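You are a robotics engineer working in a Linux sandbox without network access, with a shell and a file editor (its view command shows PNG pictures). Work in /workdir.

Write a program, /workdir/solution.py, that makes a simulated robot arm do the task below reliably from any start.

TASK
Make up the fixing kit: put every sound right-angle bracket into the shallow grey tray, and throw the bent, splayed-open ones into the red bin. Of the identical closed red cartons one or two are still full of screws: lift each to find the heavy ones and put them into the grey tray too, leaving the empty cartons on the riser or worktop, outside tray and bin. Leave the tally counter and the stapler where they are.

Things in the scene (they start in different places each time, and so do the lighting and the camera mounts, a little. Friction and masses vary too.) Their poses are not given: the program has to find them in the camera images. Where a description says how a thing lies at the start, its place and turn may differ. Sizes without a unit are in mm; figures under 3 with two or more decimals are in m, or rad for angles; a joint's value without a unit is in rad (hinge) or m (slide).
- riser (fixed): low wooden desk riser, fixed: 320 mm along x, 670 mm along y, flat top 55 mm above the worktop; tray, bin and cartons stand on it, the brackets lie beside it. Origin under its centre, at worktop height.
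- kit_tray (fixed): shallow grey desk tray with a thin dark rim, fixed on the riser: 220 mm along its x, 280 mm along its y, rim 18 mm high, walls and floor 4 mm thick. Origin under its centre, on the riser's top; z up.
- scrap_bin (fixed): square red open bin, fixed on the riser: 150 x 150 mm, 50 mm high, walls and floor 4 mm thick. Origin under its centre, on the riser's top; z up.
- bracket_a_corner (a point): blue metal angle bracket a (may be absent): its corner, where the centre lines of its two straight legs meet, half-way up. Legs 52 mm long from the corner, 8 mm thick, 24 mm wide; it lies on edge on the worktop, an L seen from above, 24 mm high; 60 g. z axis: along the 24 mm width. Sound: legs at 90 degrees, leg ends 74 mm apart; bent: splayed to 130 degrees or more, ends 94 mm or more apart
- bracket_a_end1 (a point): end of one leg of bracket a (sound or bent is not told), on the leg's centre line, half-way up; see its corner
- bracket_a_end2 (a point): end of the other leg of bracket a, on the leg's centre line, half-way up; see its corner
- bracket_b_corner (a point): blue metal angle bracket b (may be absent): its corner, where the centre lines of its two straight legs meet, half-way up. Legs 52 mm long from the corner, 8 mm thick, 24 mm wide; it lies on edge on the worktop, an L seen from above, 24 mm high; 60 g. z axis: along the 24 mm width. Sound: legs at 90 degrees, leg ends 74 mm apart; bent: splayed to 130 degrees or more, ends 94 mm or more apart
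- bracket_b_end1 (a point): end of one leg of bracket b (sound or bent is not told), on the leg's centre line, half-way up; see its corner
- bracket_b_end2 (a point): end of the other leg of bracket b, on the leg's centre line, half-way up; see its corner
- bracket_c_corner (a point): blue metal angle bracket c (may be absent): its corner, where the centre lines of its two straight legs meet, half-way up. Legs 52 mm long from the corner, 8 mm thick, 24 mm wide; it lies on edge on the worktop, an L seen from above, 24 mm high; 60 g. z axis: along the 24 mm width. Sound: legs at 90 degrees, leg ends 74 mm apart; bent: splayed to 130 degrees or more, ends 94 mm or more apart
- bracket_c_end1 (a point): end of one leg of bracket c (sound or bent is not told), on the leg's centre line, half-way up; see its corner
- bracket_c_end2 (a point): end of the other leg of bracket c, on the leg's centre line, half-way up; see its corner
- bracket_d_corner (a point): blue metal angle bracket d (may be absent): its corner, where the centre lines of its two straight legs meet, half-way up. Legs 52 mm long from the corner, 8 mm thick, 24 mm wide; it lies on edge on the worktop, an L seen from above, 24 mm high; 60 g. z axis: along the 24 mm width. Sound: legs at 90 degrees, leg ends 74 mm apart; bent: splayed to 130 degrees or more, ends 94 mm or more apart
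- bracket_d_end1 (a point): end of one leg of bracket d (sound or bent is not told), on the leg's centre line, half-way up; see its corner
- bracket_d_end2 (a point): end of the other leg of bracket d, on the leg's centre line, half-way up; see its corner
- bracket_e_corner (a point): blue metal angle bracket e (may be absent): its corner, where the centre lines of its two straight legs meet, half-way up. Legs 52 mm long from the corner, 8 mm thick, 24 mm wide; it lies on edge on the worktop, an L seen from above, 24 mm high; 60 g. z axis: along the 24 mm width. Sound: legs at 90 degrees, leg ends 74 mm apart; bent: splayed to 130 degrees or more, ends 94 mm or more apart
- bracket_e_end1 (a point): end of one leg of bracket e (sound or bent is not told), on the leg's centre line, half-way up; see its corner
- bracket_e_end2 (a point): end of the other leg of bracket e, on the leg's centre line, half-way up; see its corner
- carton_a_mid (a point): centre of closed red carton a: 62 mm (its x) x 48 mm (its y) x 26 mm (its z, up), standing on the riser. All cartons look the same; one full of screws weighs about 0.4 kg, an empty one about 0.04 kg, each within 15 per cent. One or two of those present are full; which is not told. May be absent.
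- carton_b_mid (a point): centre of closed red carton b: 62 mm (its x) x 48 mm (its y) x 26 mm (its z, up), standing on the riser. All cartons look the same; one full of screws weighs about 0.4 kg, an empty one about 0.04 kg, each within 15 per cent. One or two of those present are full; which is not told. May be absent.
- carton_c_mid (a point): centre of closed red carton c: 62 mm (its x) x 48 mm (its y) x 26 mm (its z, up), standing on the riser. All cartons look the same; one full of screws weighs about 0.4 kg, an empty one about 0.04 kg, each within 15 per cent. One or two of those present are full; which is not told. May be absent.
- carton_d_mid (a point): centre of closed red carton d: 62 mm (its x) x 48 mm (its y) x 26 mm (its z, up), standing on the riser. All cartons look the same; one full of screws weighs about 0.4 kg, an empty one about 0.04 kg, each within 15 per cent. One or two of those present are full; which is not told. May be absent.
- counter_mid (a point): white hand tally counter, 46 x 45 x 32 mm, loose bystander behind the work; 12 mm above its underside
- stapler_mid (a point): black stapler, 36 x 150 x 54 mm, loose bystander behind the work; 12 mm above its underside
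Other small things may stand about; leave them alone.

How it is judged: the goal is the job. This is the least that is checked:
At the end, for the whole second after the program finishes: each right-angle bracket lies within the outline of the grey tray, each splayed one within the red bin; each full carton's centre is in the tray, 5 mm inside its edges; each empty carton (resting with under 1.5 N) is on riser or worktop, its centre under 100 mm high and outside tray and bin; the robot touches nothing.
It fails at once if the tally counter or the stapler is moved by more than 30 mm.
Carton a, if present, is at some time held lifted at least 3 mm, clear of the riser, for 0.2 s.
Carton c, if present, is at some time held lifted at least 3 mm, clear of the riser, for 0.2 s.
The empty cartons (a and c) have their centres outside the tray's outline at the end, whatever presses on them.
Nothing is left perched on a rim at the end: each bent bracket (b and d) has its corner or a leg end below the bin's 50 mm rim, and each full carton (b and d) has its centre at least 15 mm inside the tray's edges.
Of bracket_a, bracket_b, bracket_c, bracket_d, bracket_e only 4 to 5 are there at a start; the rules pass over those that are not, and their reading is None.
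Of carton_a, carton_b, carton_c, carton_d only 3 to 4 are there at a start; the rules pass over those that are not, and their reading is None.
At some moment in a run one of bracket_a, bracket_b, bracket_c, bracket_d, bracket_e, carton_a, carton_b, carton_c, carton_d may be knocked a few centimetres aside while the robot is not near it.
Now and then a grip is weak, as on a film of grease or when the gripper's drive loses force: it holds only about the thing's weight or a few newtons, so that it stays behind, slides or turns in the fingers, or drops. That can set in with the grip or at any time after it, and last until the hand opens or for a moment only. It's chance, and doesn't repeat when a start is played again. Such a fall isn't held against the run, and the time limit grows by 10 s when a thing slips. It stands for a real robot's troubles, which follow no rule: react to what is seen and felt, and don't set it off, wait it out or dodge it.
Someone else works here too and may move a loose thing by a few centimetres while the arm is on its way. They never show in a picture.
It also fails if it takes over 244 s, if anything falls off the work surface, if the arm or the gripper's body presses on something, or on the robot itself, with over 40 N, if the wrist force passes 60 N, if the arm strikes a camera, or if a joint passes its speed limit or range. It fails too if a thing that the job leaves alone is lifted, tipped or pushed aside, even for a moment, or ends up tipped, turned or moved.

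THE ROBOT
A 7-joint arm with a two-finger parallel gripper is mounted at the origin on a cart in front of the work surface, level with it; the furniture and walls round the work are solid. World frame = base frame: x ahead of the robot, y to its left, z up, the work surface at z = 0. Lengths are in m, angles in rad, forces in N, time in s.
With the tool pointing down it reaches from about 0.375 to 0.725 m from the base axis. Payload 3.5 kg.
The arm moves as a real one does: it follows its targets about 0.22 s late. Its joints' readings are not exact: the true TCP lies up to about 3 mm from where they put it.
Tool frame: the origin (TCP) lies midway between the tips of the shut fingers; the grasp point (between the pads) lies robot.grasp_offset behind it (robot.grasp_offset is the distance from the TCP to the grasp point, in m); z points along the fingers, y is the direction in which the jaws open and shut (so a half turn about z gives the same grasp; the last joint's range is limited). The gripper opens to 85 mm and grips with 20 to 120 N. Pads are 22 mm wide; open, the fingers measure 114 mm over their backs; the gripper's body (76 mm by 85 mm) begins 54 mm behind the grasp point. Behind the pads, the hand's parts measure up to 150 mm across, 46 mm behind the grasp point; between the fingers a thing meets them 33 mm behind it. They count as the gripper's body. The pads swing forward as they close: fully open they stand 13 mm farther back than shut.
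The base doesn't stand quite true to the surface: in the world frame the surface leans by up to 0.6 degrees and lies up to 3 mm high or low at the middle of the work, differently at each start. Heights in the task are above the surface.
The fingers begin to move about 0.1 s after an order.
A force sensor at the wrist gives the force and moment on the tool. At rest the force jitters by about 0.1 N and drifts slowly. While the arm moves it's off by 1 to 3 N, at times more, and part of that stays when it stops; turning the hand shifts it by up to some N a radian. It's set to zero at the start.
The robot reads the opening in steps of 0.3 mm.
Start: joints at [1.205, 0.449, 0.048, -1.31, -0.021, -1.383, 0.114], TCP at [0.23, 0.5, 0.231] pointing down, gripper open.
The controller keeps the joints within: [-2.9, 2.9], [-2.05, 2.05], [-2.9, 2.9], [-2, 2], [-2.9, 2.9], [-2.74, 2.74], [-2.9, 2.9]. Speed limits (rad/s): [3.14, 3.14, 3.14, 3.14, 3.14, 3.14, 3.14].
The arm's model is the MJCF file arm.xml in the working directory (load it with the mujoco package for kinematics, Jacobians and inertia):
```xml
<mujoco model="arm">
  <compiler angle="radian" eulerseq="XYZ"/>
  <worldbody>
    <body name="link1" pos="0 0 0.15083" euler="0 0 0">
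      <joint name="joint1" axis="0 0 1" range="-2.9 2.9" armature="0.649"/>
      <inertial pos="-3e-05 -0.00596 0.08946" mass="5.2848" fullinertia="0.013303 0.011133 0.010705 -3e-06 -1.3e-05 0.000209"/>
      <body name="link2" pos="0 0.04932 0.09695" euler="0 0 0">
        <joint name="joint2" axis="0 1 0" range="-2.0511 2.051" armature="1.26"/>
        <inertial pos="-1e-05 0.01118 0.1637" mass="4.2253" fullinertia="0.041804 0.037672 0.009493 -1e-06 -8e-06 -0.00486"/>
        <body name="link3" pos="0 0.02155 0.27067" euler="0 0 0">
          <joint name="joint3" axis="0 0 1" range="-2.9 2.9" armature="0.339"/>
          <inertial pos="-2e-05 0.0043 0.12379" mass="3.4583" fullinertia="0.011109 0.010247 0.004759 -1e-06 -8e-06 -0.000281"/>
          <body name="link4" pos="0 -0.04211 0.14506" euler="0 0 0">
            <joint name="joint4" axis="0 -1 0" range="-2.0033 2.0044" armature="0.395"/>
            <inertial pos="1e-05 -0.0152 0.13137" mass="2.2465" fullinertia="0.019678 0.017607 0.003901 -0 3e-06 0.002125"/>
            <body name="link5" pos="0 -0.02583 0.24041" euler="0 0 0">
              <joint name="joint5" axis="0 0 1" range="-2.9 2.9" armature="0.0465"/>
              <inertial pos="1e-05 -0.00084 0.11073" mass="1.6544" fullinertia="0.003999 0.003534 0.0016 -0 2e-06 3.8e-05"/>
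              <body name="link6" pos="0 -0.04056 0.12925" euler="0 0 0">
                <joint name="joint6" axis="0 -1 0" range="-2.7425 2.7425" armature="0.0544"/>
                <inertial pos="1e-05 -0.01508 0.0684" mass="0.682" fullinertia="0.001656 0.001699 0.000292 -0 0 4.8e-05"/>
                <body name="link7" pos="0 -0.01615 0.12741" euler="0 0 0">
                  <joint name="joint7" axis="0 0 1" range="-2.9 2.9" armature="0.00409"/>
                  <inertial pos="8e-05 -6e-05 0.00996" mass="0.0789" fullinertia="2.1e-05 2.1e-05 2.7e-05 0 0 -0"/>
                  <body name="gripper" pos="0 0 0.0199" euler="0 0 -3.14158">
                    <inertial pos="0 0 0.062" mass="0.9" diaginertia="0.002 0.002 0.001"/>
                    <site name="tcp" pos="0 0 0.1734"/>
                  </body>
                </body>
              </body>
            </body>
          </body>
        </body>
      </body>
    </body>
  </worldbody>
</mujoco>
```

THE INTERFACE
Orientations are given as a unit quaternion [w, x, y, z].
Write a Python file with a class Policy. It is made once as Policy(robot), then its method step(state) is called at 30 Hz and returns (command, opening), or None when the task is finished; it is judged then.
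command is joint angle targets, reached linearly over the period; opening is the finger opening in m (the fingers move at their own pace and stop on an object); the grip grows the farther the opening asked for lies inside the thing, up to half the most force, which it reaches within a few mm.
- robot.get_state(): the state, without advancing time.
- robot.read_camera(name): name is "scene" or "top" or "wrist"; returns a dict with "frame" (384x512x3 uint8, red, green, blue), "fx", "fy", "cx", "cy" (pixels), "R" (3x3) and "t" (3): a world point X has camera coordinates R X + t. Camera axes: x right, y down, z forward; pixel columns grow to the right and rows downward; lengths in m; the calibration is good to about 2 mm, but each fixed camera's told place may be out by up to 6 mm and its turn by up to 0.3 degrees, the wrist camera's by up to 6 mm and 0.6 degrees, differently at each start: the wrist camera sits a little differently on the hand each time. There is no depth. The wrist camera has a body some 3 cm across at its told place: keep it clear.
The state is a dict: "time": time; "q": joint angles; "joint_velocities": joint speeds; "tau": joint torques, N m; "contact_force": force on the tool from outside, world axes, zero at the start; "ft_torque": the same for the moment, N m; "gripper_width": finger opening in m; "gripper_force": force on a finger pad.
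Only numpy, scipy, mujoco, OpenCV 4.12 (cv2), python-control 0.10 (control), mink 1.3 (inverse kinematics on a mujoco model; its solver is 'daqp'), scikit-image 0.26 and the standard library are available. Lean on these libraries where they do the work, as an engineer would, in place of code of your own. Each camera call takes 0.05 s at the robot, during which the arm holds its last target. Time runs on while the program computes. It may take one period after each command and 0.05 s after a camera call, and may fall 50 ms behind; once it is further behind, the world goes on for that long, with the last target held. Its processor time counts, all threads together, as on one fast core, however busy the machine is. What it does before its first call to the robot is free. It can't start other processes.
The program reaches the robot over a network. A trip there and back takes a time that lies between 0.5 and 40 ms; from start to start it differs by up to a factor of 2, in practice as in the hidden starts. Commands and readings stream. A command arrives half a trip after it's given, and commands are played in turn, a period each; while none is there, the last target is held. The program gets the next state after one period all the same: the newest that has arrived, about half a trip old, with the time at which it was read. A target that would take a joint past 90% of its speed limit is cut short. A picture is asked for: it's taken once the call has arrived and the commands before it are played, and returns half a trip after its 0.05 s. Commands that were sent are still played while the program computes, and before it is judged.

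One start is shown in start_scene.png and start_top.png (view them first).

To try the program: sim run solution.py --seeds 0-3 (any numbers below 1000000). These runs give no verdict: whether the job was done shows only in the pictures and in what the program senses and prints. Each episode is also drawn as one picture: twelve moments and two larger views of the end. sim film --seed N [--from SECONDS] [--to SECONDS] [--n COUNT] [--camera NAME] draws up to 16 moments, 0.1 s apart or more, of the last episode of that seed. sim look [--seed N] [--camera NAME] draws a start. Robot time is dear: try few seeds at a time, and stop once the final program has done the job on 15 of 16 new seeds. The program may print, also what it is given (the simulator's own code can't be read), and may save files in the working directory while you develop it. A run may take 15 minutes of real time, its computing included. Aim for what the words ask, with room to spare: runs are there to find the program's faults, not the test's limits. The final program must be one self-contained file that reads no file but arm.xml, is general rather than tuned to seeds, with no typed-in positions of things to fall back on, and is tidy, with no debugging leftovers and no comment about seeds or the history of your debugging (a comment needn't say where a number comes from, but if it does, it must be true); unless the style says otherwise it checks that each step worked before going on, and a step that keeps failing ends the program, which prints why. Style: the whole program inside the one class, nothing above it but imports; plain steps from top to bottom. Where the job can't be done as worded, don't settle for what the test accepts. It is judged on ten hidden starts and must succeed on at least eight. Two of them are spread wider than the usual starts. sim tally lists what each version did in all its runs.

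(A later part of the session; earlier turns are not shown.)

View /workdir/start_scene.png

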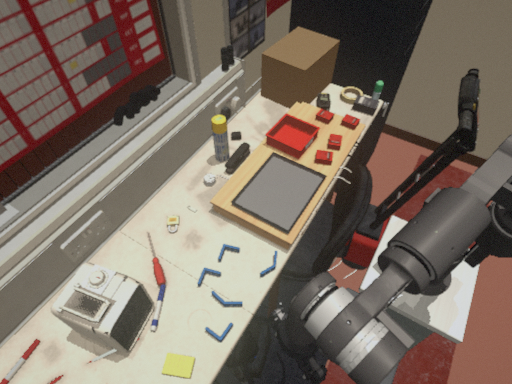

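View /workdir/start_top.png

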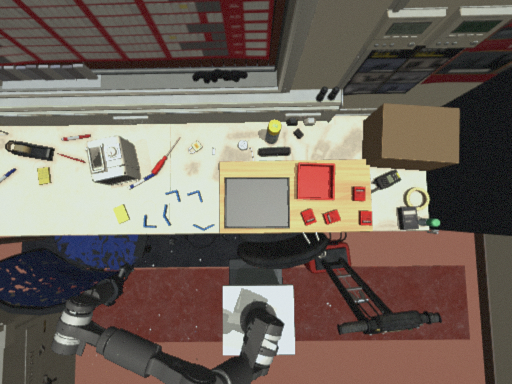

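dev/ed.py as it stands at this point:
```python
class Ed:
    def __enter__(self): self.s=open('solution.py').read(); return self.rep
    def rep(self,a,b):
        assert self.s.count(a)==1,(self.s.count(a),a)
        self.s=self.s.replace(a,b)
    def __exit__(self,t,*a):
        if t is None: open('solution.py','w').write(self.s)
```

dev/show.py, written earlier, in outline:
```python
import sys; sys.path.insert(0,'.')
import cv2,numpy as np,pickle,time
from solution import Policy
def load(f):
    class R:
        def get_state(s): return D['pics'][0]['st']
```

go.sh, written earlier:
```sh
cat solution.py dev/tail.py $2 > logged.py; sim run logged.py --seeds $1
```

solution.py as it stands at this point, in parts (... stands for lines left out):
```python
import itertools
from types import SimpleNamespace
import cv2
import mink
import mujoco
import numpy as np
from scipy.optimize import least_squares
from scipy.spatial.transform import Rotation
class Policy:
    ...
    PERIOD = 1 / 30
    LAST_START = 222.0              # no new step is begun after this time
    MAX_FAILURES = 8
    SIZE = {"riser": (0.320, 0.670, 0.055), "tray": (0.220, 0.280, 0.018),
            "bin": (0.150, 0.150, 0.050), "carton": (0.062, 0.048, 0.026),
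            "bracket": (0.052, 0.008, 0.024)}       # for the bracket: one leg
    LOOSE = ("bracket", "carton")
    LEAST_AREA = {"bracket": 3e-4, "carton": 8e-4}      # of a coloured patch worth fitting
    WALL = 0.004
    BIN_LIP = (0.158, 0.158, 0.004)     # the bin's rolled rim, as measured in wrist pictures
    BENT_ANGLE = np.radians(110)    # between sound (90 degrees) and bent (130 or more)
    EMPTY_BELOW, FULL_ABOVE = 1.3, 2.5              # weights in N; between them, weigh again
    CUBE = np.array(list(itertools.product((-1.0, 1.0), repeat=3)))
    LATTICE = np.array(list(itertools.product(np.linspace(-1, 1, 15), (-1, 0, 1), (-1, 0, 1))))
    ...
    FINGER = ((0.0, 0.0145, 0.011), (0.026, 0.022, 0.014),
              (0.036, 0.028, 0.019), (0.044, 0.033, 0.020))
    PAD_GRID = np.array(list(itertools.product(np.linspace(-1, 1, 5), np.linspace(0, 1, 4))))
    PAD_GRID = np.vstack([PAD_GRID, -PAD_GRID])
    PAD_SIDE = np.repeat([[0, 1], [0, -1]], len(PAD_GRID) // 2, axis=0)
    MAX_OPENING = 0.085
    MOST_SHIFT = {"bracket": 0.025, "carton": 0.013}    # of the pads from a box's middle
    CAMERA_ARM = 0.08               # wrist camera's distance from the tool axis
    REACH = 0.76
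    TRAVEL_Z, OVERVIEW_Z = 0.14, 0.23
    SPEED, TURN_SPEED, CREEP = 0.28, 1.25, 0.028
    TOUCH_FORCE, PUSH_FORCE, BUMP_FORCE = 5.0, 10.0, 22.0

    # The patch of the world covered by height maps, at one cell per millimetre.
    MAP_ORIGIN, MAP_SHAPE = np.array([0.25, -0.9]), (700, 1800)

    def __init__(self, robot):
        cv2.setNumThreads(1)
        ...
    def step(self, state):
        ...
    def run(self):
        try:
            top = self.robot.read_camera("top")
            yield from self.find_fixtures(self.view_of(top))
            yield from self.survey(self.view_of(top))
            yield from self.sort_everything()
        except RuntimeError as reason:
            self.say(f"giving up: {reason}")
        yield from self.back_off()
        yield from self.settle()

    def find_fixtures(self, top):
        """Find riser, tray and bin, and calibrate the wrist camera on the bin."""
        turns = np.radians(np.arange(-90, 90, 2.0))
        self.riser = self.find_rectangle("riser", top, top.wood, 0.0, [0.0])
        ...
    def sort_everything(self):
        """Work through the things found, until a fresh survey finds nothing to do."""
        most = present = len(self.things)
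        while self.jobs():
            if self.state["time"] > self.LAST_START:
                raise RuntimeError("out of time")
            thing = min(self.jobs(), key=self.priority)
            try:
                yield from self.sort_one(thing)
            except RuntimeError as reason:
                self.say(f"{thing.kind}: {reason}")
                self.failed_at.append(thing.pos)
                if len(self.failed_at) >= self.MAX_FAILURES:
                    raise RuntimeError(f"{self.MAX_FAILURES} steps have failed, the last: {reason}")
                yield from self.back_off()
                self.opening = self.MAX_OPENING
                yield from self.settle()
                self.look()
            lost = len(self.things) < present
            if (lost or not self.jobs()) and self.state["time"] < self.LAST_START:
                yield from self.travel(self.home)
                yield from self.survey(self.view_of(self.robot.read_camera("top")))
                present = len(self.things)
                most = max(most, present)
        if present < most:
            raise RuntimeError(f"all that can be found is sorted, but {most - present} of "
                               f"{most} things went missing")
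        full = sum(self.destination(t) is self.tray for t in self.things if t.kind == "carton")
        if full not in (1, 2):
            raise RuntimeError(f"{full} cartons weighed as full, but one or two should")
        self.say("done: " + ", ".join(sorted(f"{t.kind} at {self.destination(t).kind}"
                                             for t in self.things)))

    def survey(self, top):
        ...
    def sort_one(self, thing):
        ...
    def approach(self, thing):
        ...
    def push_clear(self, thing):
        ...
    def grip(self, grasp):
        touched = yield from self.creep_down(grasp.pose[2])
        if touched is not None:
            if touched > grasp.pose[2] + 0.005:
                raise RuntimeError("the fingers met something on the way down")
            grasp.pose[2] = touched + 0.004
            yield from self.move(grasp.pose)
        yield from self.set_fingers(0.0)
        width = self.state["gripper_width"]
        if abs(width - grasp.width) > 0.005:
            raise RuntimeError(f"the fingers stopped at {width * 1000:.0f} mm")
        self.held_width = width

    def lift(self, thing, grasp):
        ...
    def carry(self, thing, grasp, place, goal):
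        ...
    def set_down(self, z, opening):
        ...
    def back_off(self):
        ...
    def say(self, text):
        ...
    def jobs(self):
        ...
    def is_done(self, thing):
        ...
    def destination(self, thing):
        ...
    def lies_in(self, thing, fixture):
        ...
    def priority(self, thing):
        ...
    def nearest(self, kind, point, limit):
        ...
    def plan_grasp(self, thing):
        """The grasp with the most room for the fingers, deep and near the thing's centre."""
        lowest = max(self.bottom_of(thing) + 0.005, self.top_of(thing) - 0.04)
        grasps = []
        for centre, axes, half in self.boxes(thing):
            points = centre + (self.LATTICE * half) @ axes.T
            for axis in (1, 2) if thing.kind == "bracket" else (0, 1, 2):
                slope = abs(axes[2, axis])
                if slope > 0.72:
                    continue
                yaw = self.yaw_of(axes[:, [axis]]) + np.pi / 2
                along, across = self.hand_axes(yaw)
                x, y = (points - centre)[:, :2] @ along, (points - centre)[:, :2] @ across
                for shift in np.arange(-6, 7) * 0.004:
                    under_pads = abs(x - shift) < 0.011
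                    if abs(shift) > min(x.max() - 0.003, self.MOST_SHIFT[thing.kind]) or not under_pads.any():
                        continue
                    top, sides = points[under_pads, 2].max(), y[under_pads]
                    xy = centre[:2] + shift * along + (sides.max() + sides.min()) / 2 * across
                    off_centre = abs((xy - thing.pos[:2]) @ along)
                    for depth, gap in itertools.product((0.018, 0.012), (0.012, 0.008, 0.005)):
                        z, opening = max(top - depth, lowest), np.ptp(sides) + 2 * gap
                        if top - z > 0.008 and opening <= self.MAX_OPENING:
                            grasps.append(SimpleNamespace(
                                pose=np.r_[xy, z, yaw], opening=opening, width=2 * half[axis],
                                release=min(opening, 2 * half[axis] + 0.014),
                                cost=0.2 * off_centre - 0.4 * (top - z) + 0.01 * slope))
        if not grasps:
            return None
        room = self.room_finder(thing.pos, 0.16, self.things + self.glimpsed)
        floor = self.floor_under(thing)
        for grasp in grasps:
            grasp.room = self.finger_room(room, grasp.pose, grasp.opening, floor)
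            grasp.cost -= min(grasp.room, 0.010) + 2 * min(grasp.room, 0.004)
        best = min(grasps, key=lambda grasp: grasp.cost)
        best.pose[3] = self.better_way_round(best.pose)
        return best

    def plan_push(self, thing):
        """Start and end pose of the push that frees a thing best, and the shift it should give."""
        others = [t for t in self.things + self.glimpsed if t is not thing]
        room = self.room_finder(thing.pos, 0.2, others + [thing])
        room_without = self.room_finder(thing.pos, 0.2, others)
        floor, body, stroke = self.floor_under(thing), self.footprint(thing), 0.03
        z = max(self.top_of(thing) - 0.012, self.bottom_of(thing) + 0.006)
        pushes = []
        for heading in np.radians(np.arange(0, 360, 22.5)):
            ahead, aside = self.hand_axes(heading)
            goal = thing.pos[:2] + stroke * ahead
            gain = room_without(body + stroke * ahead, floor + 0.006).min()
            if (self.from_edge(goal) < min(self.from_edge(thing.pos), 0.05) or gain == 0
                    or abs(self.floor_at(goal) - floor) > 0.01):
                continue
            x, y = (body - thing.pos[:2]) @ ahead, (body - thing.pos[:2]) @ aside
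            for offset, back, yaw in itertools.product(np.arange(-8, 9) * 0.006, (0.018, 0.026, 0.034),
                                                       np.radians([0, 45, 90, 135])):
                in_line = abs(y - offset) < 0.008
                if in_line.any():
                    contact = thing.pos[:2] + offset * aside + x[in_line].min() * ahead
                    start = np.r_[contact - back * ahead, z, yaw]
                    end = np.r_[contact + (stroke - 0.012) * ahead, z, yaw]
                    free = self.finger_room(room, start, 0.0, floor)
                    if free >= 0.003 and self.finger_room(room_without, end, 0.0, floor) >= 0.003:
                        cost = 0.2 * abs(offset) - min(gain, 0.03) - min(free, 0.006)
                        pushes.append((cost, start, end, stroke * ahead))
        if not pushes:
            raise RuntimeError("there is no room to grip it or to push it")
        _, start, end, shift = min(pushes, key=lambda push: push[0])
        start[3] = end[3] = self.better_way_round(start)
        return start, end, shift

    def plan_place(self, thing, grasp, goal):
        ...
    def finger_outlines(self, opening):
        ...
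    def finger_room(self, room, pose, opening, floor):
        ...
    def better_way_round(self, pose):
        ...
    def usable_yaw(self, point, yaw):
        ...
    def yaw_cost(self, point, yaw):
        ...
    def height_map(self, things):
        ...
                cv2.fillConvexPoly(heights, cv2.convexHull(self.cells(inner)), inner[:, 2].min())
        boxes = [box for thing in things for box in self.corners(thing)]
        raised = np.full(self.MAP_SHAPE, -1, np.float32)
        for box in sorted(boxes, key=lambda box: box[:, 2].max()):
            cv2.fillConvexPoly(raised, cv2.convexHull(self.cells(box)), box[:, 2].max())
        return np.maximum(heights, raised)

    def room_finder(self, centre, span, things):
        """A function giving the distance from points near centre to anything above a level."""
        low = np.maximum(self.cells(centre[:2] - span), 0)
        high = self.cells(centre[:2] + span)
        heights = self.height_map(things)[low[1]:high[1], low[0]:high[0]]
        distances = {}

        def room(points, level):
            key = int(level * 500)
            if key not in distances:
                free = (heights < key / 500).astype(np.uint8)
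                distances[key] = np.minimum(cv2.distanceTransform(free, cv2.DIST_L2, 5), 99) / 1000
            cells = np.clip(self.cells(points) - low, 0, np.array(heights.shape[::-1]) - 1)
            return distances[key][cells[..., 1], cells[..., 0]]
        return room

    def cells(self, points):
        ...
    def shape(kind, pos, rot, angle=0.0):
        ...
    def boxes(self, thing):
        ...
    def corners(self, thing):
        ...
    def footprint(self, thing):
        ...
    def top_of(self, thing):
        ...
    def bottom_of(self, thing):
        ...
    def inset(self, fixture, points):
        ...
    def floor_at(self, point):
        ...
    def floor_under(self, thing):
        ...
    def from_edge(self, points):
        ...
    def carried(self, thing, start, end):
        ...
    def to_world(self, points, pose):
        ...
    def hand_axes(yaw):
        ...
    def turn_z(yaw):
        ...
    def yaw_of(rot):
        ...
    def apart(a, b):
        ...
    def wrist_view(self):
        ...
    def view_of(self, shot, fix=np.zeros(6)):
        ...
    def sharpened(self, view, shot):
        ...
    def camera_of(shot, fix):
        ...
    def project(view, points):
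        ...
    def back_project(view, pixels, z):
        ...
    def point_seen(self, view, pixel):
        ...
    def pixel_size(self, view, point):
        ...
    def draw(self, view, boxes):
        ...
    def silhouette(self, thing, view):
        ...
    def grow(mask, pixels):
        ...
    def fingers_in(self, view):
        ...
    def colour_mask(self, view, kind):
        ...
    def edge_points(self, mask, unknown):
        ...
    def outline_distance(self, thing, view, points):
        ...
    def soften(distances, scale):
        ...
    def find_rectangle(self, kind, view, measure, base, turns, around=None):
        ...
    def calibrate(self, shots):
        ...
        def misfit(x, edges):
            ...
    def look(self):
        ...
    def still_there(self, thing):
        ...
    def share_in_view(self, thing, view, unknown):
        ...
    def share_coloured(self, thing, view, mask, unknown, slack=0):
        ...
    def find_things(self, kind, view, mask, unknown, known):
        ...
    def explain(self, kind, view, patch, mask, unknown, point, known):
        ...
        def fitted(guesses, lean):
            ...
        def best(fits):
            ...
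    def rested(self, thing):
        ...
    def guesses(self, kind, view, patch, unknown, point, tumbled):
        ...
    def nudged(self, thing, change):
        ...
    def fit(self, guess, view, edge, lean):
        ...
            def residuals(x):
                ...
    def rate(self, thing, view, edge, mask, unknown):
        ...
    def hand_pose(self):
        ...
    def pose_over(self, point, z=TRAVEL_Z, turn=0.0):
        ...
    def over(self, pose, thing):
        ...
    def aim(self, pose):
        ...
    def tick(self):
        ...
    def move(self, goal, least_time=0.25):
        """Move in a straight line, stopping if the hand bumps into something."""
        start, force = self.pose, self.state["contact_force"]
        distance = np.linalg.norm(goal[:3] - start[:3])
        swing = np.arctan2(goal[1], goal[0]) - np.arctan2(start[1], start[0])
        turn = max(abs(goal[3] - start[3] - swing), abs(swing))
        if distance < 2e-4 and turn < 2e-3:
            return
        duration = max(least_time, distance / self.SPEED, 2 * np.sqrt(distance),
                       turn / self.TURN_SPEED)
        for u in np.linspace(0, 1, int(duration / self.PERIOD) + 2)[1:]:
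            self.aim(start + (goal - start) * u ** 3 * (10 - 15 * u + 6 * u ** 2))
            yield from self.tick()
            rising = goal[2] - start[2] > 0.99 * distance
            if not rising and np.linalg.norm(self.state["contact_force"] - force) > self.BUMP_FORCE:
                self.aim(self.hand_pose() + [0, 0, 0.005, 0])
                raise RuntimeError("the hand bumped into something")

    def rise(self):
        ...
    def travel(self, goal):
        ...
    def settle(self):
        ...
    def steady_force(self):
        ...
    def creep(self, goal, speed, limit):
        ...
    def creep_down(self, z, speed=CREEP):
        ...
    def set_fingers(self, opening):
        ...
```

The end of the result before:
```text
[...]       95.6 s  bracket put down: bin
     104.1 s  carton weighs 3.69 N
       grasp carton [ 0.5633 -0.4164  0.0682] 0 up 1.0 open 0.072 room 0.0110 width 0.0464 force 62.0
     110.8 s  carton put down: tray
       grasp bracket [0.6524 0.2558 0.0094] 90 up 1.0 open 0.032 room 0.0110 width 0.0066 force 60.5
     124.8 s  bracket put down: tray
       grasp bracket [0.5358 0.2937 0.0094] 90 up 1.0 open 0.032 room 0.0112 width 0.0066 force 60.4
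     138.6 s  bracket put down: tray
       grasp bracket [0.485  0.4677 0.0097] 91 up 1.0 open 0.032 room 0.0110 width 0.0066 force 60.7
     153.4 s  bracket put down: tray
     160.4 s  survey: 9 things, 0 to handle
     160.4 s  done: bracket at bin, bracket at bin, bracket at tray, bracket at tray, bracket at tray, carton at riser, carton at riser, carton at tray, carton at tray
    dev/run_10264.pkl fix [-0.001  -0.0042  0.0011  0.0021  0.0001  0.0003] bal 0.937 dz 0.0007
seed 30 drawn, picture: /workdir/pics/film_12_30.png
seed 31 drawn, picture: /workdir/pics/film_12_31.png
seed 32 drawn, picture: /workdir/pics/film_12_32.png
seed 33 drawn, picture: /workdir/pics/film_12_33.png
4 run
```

```bash
cd /workdir; sim film --seed 31 --from 57.5 --to 65.85 --n 15 --camera wrist; sim film --seed 31 --from 62.5 --to 65.85 --n 9 --camera scene
```

View /workdir/pics/film_12_31.png

```text
picture: /workdir/pics/part_2_31.png
picture: /workdir/pics/part_3_31.png
```

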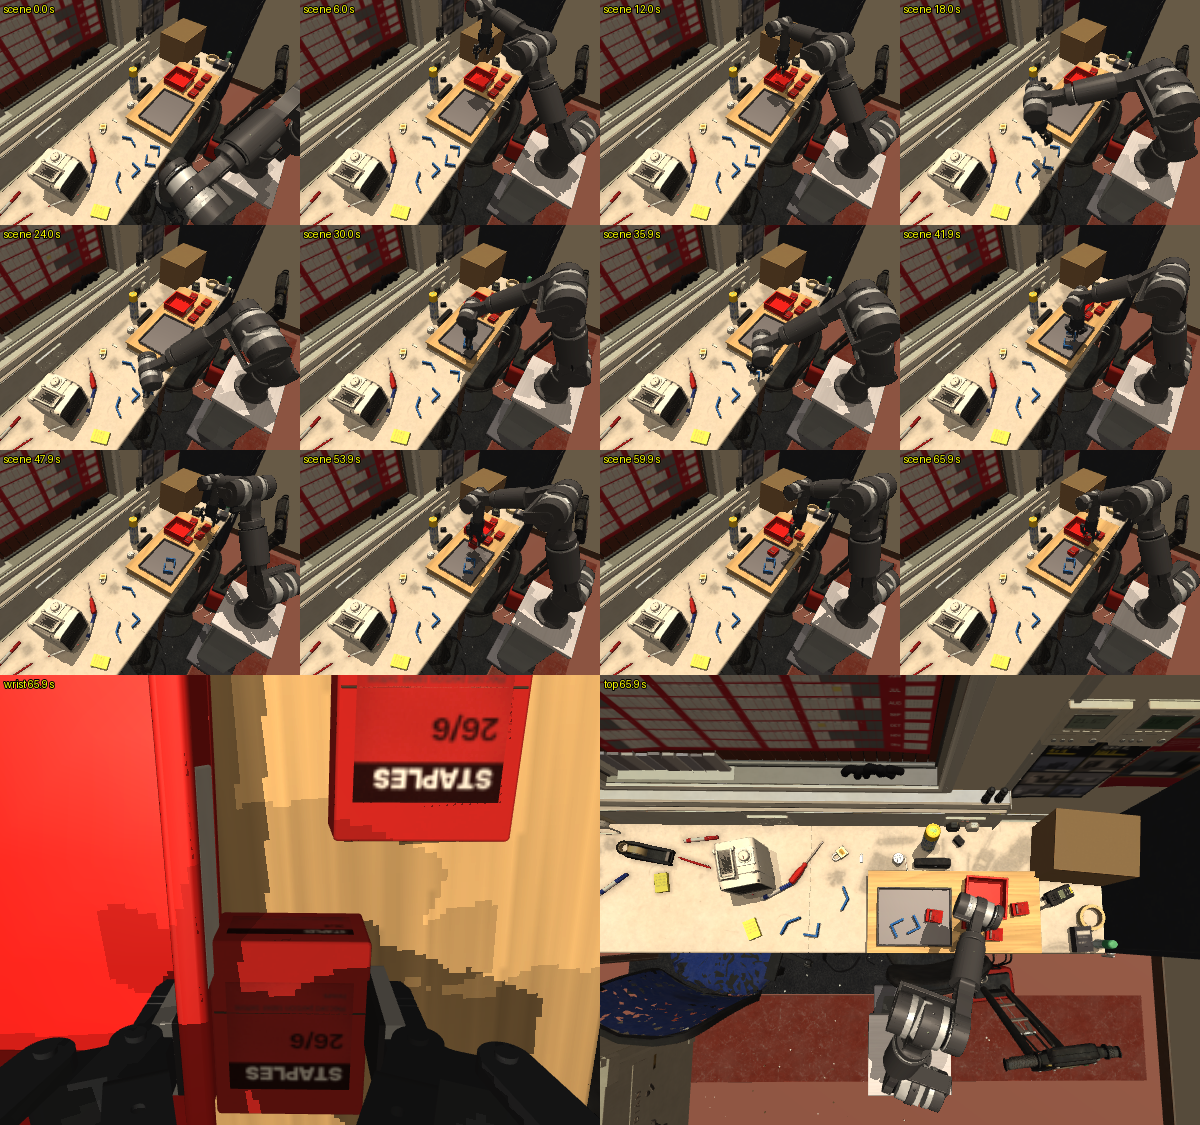

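View /workdir/pics/part_2_31.png

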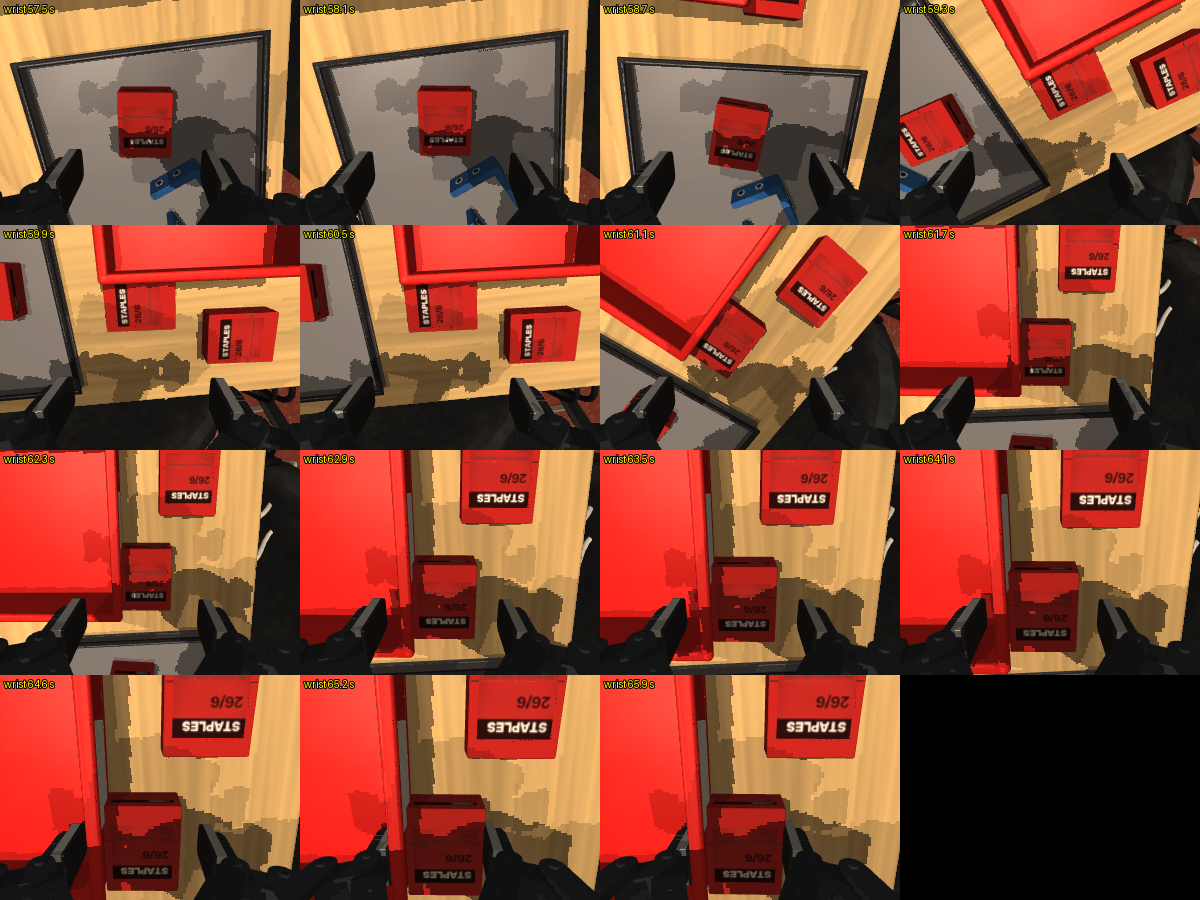

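```bash
cd /workdir; cat > dev/e4.py <<'E'
from ed import Ed
with Ed() as rep:
    rep('''        room = self.room_finder(thing.pos, 0.16, self.things + self.glimpsed)
        floor = self.floor_under(thing)
        for grasp in grasps:
            grasp.room = self.finger_room(room, grasp.pose, grasp.opening, floor)
''','''        room, room_without = self.rooms_round(thing)
        floor = self.floor_under(thing)
        for grasp in grasps:
            jaws = np.mgrid[-1:1:3j, -1:1:21j].reshape(2, -1).T * (0.011, grasp.opening / 2)
            between = room_without(self.to_world(jaws, grasp.pose),
                                   max(grasp.pose[2] - 0.002, floor + 0.006))
            grasp.room = min(self.finger_room(room, grasp.pose, grasp.opening, floor), between.min())
''')
    rep('''        others = [t for t in self.things + self.glimpsed if t is not thing]
        room = self.room_finder(thing.pos, 0.2, others + [thing])
        room_without = self.room_finder(thing.pos, 0.2, others)
''','''        room, room_without = self.rooms_round(thing)
''')
    rep('''                    if free >= 0.003 and self.finger_room(room_without, end, 0.0, floor) >= 0.003:
''','''                    if free >= 0.003 and all(self.finger_room(room_without, pose, 0.0, floor) >= 0.003
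                                             for pose in np.linspace(start, end, 4)):
''')
    rep('''    def room_finder(''','''    def rooms_round(self, thing):
        """Room finders for a thing's surroundings, with the thing itself and without it."""
        others = [t for t in self.things + self.glimpsed if t is not thing]
        return [self.room_finder(thing.pos, 0.18, things) for things in (others + [thing], others)]

    def room_finder(''')
    rep('''        if abs(width - grasp.width) > 0.005:
''','''        if not -0.005 < width - grasp.width < 0.0015:      # the pads give a little
''')
    rep('''            rising = goal[2] - start[2] > 0.99 * distance
            if not rising and np.linalg.norm(self.state["contact_force"] - force) > self.BUMP_FORCE:
                self.aim(self.hand_pose() + [0, 0, 0.005, 0])
                raise RuntimeError("the hand bumped into something")
''','''            felt = self.state["contact_force"]
            if min(np.linalg.norm(felt - force), np.linalg.norm(felt)) > self.BUMP_FORCE:
                here = self.hand_pose()
                self.aim(np.r_[here[:3] + 0.004 * felt / np.linalg.norm(felt), here[3]])
                raise RuntimeError("the hand bumped into something")
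''')
    rep('5.0, 10.0, 22.0','5.0, 10.0, 16.0')
    rep('''        try:
            top =''','''        try:
            top =''')
    rep('''        yield from self.back_off()
        yield from self.settle()

''','''        try:
            yield from self.back_off()
        except RuntimeError as reason:
            self.say(f"cannot back off: {reason}")
        yield from self.settle()

''')
E
python dev/e4.py
cat > dev/walls.py <<'E'
from show import *
D,r,s=load('dev/run_09144.pkl');rng=np.random.default_rng(0)
s.state=D['pics'][0]['st']
for name,kind,ang,fx in (('sound',"bracket",90,s.riser),('bent','bracket',132,s.riser),('carton','carton',0,s.bin),('bent in tray','bracket',132,s.tray)):
    res=[];cpu=0
    for yaw in range(0,360,15):
        t=s.shape(kind,{'carton':(.44,s.bin.pos[1],0),'bent in tray':s.tray.pos}.get(name,(.53,.26,0)),s.turn_z(np.radians(yaw)),np.radians(ang));t=s.rested(t)
        d=np.array([.001,0,0] if kind=='carton' else [0,-.001,0])
        while (s.inset(fx,s.footprint(t)).min()>.005 if fx is s.tray else s.inset(fx,s.footprint(t)).max()<-.001): t.pos+=d
        s.things=[t];t0=time.process_time();g=s.plan_grasp(t)
        if g.room>=.003: res.append('%d'%(g.room*1000))
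        else:
            try:
                a,b,sh=s.plan_push(t);t2=s.nudged(t,np.r_[sh,np.zeros(5)]);s.things=[t2];res.append('P%d'%(s.plan_grasp(t2).room*1000))
            except RuntimeError: res.append('X')
        cpu=max(cpu,time.process_time()-t0)
    print(name,' '.join(res),round(cpu,2))
# bin placement of two bent brackets
for k in range(8):
    s.things=[];out=[]
    for i in range(2):
        t=s.rested(s.shape('bracket',(.5,.35,0),s.turn_z(rng.uniform(0,6.28)),np.radians(rng.choice([130,138]))))
        keep=s.things;s.things=keep+[t];g=s.plan_grasp(t);s.things=keep;s.pose=g.pose;t0=time.process_time();p=s.plan_place(t,g,s.bin);c=time.process_time()-t0
        room=s.room_finder(s.bin.pos,.3,s.things);n=s.carried(t,g.pose,p)
        out+=[room(s.footprint(n),.07).min(),s.finger_room(room,p,g.release,.061)];s.things=keep+[n]
    print(np.round(np.array(out)*1000),round(c,2))
E
python dev/walls.py
```

```text
sound 11 10 11 12 10 7 P10 7 10 12 11 10 11 11 7 9 P11 P4 P0 P4 P11 9 7 11 0.29
bent 10 11 10 10 4 P0 P0 P0 4 10 10 11 10 10 11 7 4 P1 P0 P1 4 7 11 10 0.24
carton 12 5 P11 P5 P7 P7 6 P7 P5 P7 P10 9 12 5 P11 P5 P7 P7 6 P7 P5 P7 P10 9 0.22
bent in tray 10 11 10 10 10 7 P7 6 11 10 10 11 10 10 11 10 10 7 P0 4 10 10 11 11 0.26
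[16. 15.  8.  7.] 0.05
[16. 15. 19.  6.] 0.05
[14. 15.  8. 10.] 0.05
[17. 17.  8.  8.] 0.05
[16. 14.  9. 11.] 0.05
[17. 15. 11.  7.] 0.05
[10. 17. 11. 12.] 0.05
[16. 15.  9.  8.] 0.05
```

```bash
cd /workdir; python - <<'E'
import sys; sys.path.insert(0,'dev')
from ed import Ed
with Ed() as rep:
    rep('''                        cost = 0.2 * abs(offset) - min(gain, 0.03) - min(free, 0.006)
''','''                        # A push that only slides it along a wall should at least turn it.
                        turning = (0.2 if gain > 0.01 else -0.1) * abs(offset)
                        cost = turning - min(gain, 0.03) - min(free, 0.006)
''')
E
cat > dev/drop.py <<'E'

_L = Policy
class Policy(_L):
    drops=0; drop_at=None; n=0
    def carry(s,thing,grasp,place,goal):
        s.n+=1
        if not hasattr(s,'rng'): s.rng=np.random.default_rng(int(abs(s.state['q'].sum())*1e7))
        if s.drops<4 and goal is not s.riser and s.n%2==1:
            s.drops+=1; s.drop_from=s.pose.copy(); s.drop_at=s.rng.uniform(.15,.9)*s.apart(place,s.pose)
        yield from super().carry(thing,grasp,place,goal)
    def step(s,st):
        r=super().step(st)
        if r is None: return r
        if s.drop_at is not None and s.apart(s.pose,s.drop_from)>s.drop_at and s.held_width:
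            print('   LETTING GO at',s.pose.round(3)); s.drop_at=None; s.until=st['time']+.25; s.w=s.held_width+.006
        if st['time']<getattr(s,'until',0): return r[0],s.w
        return r
E
cat > dev/shove.py <<'E'

_L = Policy
class Policy(_L):
    def sort_everything(s):
        br=sorted([t for t in s.things if t.kind=='bracket' and t.pos[0]>.45],key=lambda t:t.pos[1])[:2]
        ca=sorted([t for t in s.things if t.kind=='carton'],key=lambda t:s.apart(t.pos,s.bin.pos))[:1]
        for t in br+ca:
            d=np.array([0,-1.]) if t.kind=='bracket' else (s.bin.pos-t.pos)[:2]/s.apart(t.pos,s.bin.pos)
            body=s.footprint(t)-t.pos[:2]; back=(body@d).min()
            p=np.r_[t.pos[:2]+d*(back-.02),s.bottom_of(t)+.01,np.arctan2(d[1],d[0])];p[3]=s.better_way_round(p)
            if s.finger_room(s.rooms_round(t)[0],p,0,s.floor_under(t))<.003: continue
            s.opening=0.;yield from s.travel(s.over(p,t));yield from s.move(p+[0,0,.03,0]);yield from s.creep_down(p[2])
            e=p.copy();e[:2]+=d*(p[1]-s.riser.pos[1]-.335-.025 if t.kind=='bracket' else .08)
            yield from s.creep(e,.04,8.);yield from s.move(s.pose-np.r_[d*.008,0,0]);yield from s.rise()
        yield from s.travel(s.home);yield from s.survey(s.view_of(s.robot.read_camera('top')))
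        for t in s.things: print('   room',t.kind,t.pos.round(3),s.plan_grasp(t).room)
        yield from super().sort_everything()
E
bash dev/go.sh 40-43 dev/drop.py
```

```text
seed 40: ran (148.64 s, 6.75 s of it while the program computed)
  peaks (forces smoothed over 0.04 s; joint_speed as a share of its limit): {'wrist_N': 30.98, 'joint_speed': 0.7}; upsets: ['carton_a knocked at 16.9 s']
  printed:
      18.1 s  survey: 8 things, 8 to handle
      26.5 s  carton weighs 4.10 N
       grasp carton [ 0.4383 -0.2135  0.0717] 0 up 1.0 open 0.072 room 0.0110 width 0.0464 force 62.5
       LETTING GO at [ 0.461 -0.177  0.141  1.982]
      27.7 s  carton: it slipped out of the fingers
      40.3 s  survey: 7 things, 7 to handle
       grasp bracket [0.4598 0.2766 0.0122] 91 up 1.0 open 0.032 room 0.0110 width 0.0072 force 29.5
      53.6 s  bracket put down: tray
      60.2 s  carton weighs 4.33 N
       grasp carton [ 0.4681 -0.1819  0.0712] 0 up 1.0 open 0.072 room 0.0092 width 0.0464 force 62.1
       LETTING GO at [ 0.521 -0.076  0.141 -1.161]
      61.7 s  carton: it slipped out of the fingers
       grasp bracket [0.6255 0.2139 0.0131] 138 up 1.0 open 0.024 room 0.0078 width 0.0066 force 61.6
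      79.5 s  bracket put down: bin
       grasp bracket [0.5827 0.3216 0.0124] 130 up 1.0 open 0.032 room 0.0110 width 0.0066 force 61.2
       LETTING GO at [ 0.599 -0.196  0.139 -1.103]
      89.7 s  bracket: it slipped out of the fingers
      99.9 s  survey: 7 things, 4 to handle
     106.8 s  carton weighs 4.10 N
       grasp carton [ 0.4667 -0.4255  0.0723] 0 up 1.0 open 0.072 room 0.0110 width 0.0464 force 62.0
     113.4 s  carton put down: tray
     120.3 s  carton weighs 0.59 N
       grasp carton [ 0.4737 -0.3273  0.0719] 0 up 1.0 open 0.072 room 0.0116 width 0.0464 force 61.4
     125.8 s  carton put down: riser
       grasp bracket [0.4695 0.4604 0.0116] 90 up 1.0 open 0.032 room 0.0110 width 0.0066 force 60.9
     140.1 s  bracket put down: tray
     141.6 s  no room for the fingers round a carton: pushing it clear
     141.6 s  carton: there is no room to grip it or to push it
     142.4 s  no room for the fingers round a carton: pushing it clear
     142.4 s  carton: there is no room to grip it or to push it
     144.4 s  no room for the fingers round a carton: pushing it clear
     144.4 s  carton: there is no room to grip it or to push it
     146.4 s  no room for the fingers round a carton: pushing it clear
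     146.4 s  carton: there is no room to grip it or to push it
     147.1 s  no room for the fingers round a carton: pushing it clear
     147.1 s  carton: there is no room to grip it or to push it
     147.1 s  giving up: 8 steps have failed, the last: there is no room to grip it or to push it
    dev/run_71635.pkl fix [-0.005   0.0004  0.0063 -0.0039 -0.0015  0.0003] bal 1.027 dz 0.0034
seed 41: ran (229.04 s, 9.09 s of it while the program computed)
  peaks (forces smoothed over 0.04 s; joint_speed as a share of its limit): {'wrist_N': 26.47, 'joint_speed': 0.7}; upsets: ['bracket_a was moved 15 mm at 1.3 s']
  printed:
      17.2 s  survey: 8 things, 8 to handle
      25.5 s  carton weighs 3.45 N
       grasp carton [ 0.4564 -0.3128  0.0731] 0 up 1.0 open 0.072 room 0.0094 width 0.0464 force 61.9
       LETTING GO at [ 0.48  -0.211  0.144 -0.614]
      26.9 s  carton: it slipped out of the fingers
      44.6 s  survey: 7 things, 7 to handle
       grasp bracket [0.4575 0.3601 0.0134] 89 up 1.0 open 0.032 room 0.0116 width 0.0063 force 63.0
      59.7 s  bracket put down: tray
      67.0 s  carton weighs 3.56 N
       grasp carton [ 0.4617 -0.4095  0.0734] 0 up 1.0 open 0.072 room 0.0110 width 0.0464 force 62.0
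       LETTING GO at [ 0.479 -0.304  0.159 -1.556]
      68.5 s  carton: it slipped out of the fingers
      88.1 s  survey: 7 things, 6 to handle
      95.5 s  bracket: it slipped out of the fingers
       grasp bracket [0.4963 0.2643 0.0123] 130 up 1.0 open 0.032 room 0.0106 width 0.0066 force 61.6
     108.3 s  bracket put down: bin
       grasp bracket [0.5637 0.3275 0.0131] 138 up 1.0 open 0.032 room 0.0110 width 0.0063 force 62.2
       LETTING GO at [ 0.615 -0.077  0.142  1.223]
     118.4 s  bracket: it slipped out of the fingers
     130.1 s  survey: 8 things, 6 to handle
       grasp bracket [ 0.6233 -0.0783  0.0783] 140 up 0.0 open 0.048 room 0.0112 width 0.0220 force 60.2
     142.3 s  bracket put down: bin
     149.0 s  carton weighs 0.51 N
       grasp carton [ 0.5874 -0.4023  0.0744] 0 up 1.0 open 0.072 room 0.0108 width 0.0464 force 61.4
     154.3 s  carton put down: riser
       grasp bracket [0.6475 0.2269 0.0129] 90 up 1.0 open 0.032 room 0.0108 width 0.0066 force 61.2
     167.7 s  bracket put down: tray
     174.6 s  carton weighs 0.81 N
       grasp carton [ 0.4671 -0.2287  0.073 ] 0 up 1.0 open 0.078 room 0.0040 width 0.0602 force 64.8
     180.7 s  carton put down: riser
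     186.9 s  carton weighs 3.69 N
       grasp carton [ 0.4801 -0.3115  0.0731] 0 up 1.0 open 0.078 room 0.0050 width 0.0602 force 65.4
     193.3 s  carton put down: tray
     200.2 s  carton weighs 3.40 N
       grasp carton [ 0.4861 -0.215   0.0721] 0 up 1.0 open 0.072 room 0.0042 width 0.0592 force 65.1
       LETTING GO at [ 0.549 -0.093  0.15   0.666]
     202.0 s  carton: it slipped out of the fingers
     214.6 s  carton weighs 3.76 N
       grasp carton [ 0.5592 -0.0857  0.081 ] 0 up 0.96 open 0.077 room 0.0112 width 0.0454 force 60.2
     219.9 s  carton put down: tray
     227.1 s  survey: 8 things, 0 to handle
     227.1 s  done: bracket at bin, bracket at bin, bracket at tray, bracket at tray, carton at riser, carton at riser, carton at tray, carton at tray
    dev/run_38268.pkl fix [-0.0014 -0.0016 -0.0031 -0.0066  0.0042  0.0017] bal 1.0 dz 0.0056
seed 42: ran (206.55 s, 9.83 s of it while the program computed)
  peaks (forces smoothed over 0.04 s; joint_speed as a share of its limit): {'wrist_N': 31.4, 'joint_speed': 0.82}; upsets: ['bracket_d knocked at 29.8 s']
  printed:
      18.8 s  survey: 8 things, 8 to handle
       grasp bracket [0.4397 0.3294 0.0137] 91 up 1.0 open 0.032 room 0.0110 width 0.0066 force 60.5
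       LETTING GO at [ 0.444  0.266  0.106 -0.41 ]
      28.3 s  bracket: it slipped out of the fingers
      39.4 s  survey: 8 things, 8 to handle
       grasp bracket [0.4519 0.2597 0.0133] 91 up 1.0 open 0.032 room 0.0112 width 0.0066 force 64.8
      53.7 s  bracket put down: tray
      60.3 s  carton: it slipped out of the fingers
      69.1 s  carton weighs 4.22 N
       grasp carton [ 0.4532 -0.4361  0.0683] 0 up 1.0 open 0.072 room 0.0094 width 0.0464 force 62.1
       LETTING GO at [ 0.461 -0.347  0.14  -0.   ]
      70.4 s  carton: it slipped out of the fingers
      87.0 s  survey: 7 things, 6 to handle
      93.7 s  carton weighs 0.51 N
       grasp carton [ 0.465  -0.199   0.0693] 0 up 1.0 open 0.072 room 0.0110 width 0.0464 force 61.4
      99.1 s  carton put down: riser
     104.1 s  bracket has moved
     106.9 s  bracket has moved
     109.8 s  bracket has moved
     112.7 s  bracket has moved
     115.2 s  bracket has moved
     115.2 s  bracket: the fingers cannot be brought round it
     119.0 s  bracket has moved
     121.9 s  bracket has moved
     124.4 s  bracket has moved
     127.0 s  bracket has moved
     129.6 s  bracket has moved
     129.6 s  bracket: the fingers cannot be brought round it
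       grasp bracket [0.5492 0.2794 0.0138] 90 up 1.0 open 0.032 room 0.0110 width 0.0066 force 61.0
       LETTING GO at [ 0.587  0.209  0.116 -1.635]
     139.0 s  bracket: it slipped out of the fingers
     149.5 s  survey: 7 things, 5 to handle
     155.9 s  carton weighs 0.34 N
       grasp carton [ 0.5514 -0.4399  0.0674] 0 up 1.0 open 0.072 room 0.0110 width 0.0464 force 61.6
     161.9 s  carton put down: riser
     168.5 s  carton weighs 4.34 N
       grasp carton [ 0.4862 -0.3436  0.0684] 0 up 1.0 open 0.078 room 0.0076 width 0.0602 force 65.5
       LETTING GO at [ 0.507 -0.138  0.14  -2.765]
     170.6 s  carton: it slipped out of the fingers
     183.0 s  carton weighs 4.08 N
       grasp carton [ 0.5071 -0.1423  0.0874] 0 up 1.0 open 0.072 room 0.0110 width 0.0464 force 62.0
     188.6 s  carton put down: tray
     192.0 s  bracket has moved
     195.0 s  bracket has moved
     198.0 s  bracket has moved
     200.9 s  bracket has moved
     203.9 s  bracket has moved
     203.9 s  bracket: the fingers cannot be brought round it
     203.9 s  giving up: 8 steps have failed, the last: the fingers cannot be brought round it
    dev/run_04463.pkl fix [-0.0033  0.0014  0.0012  0.0012  0.0008  0.0009] bal 0.986 dz 0.0016
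seed 43: ran (234.05 s, 11.56 s of it while the program computed)
  peaks (forces smoothed over 0.04 s; joint_speed as a share of its limit): {'wrist_N': 24.94, 'joint_speed': 0.8}; upsets: ['carton_a knocked at 35.0 s']
  printed:
      18.4 s  survey: 8 things, 8 to handle
      27.2 s  carton weighs 3.42 N
       grasp carton [ 0.4418 -0.4418  0.072 ] 0 up 1.0 open 0.072 room 0.0114 width 0.0464 force 61.9
       LETTING GO at [ 0.479 -0.209  0.142 -0.661]
      28.9 s  carton: it slipped out of the fingers
      42.9 s  survey: 8 things, 8 to handle
      49.5 s  carton weighs 4.25 N
       grasp carton [ 0.4457 -0.3277  0.0713] 0 up 1.0 open 0.064 room 0.0066 width 0.0464 force 62.0
      55.8 s  carton put down: tray
       grasp bracket [0.4587 0.3038 0.0132] 90 up 1.0 open 0.032 room 0.0116 width 0.0066 force 61.2
       LETTING GO at [0.451 0.211 0.108 0.815]
      64.4 s  bracket: it slipped out of the fingers
       grasp bracket [0.4677 0.4865 0.0137] 138 up 1.0 open 0.032 room 0.0112 width 0.0063 force 62.3
      80.6 s  bracket put down: bin
       grasp bracket [0.5908 0.25   0.0131] 130 up 1.0 open 0.032 room 0.0106 width 0.0066 force 61.0
       LETTING GO at [ 0.613 -0.063  0.14   0.566]
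      90.6 s  bracket: it slipped out of the fingers
     100.1 s  survey: 8 things, 6 to handle
       grasp bracket [ 0.6028 -0.088   0.0771] 126 up 0.0 open 0.048 room 0.0108 width 0.0220 force 59.6
     113.0 s  bracket put down: bin
     120.8 s  carton weighs 3.43 N
       grasp carton [ 0.5206 -0.1891  0.0889] 0 up -0.08 open 0.055 room 0.0112 width 0.0230 force 59.0
       LETTING GO at [ 0.535 -0.159  0.196  1.452]
     122.0 s  carton: it slipped out of the fingers
     137.0 s  survey: 8 things, 5 to handle
     144.3 s  carton weighs 3.73 N
       grasp carton [ 0.4985 -0.1468  0.0949] 0 up 0.96 open 0.082 room 0.0070 width 0.0579 force 63.9
     150.2 s  carton put down: tray
     156.6 s  carton: it slipped out of the fingers
     165.7 s  carton weighs 0.75 N
       grasp carton [ 0.481  -0.2459  0.0711] 0 up 1.0 open 0.078 room 0.0074 width 0.0602 force 64.6
     171.4 s  carton put down: riser
       grasp bracket [0.6568 0.2237 0.0144] 90 up 1.0 open 0.032 room 0.0116 width 0.0066 force 61.8
     183.8 s  bracket put down: tray
     191.8 s  survey: 8 things, 2 to handle
       grasp bracket [0.5271 0.382  0.0131] 90 up 1.0 open 0.032 room 0.0110 width 0.0066 force 61.5
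     205.2 s  bracket put down: tray
     206.7 s  no room for the fingers round a bracket: pushing it clear
     213.7 s  no room for the fingers round a bracket: pushing it clear
       grasp bracket [0.5067 0.2105 0.0134] 90 up 1.0 open 0.018 room 0.0042 width 0.0066 force 61.4
     232.2 s  bracket put down: tray
     232.2 s  done: bracket at bin, bracket at bin, bracket at tray, bracket at tray, bracket at tray, carton at riser, carton at tray, carton at tray
    dev/run_25616.pkl fix [-0.001  -0.003  -0.0004  0.0014  0.0027  0.0012] bal 1.085 dz 0.0043
seed 40 drawn, picture: /workdir/pics/film_16_40.png
seed 41 drawn, picture: /workdir/pics/film_16_41.png
seed 42 drawn, picture: /workdir/pics/film_16_42.png
seed 43 drawn, picture: /workdir/pics/film_16_43.png
4 run
```

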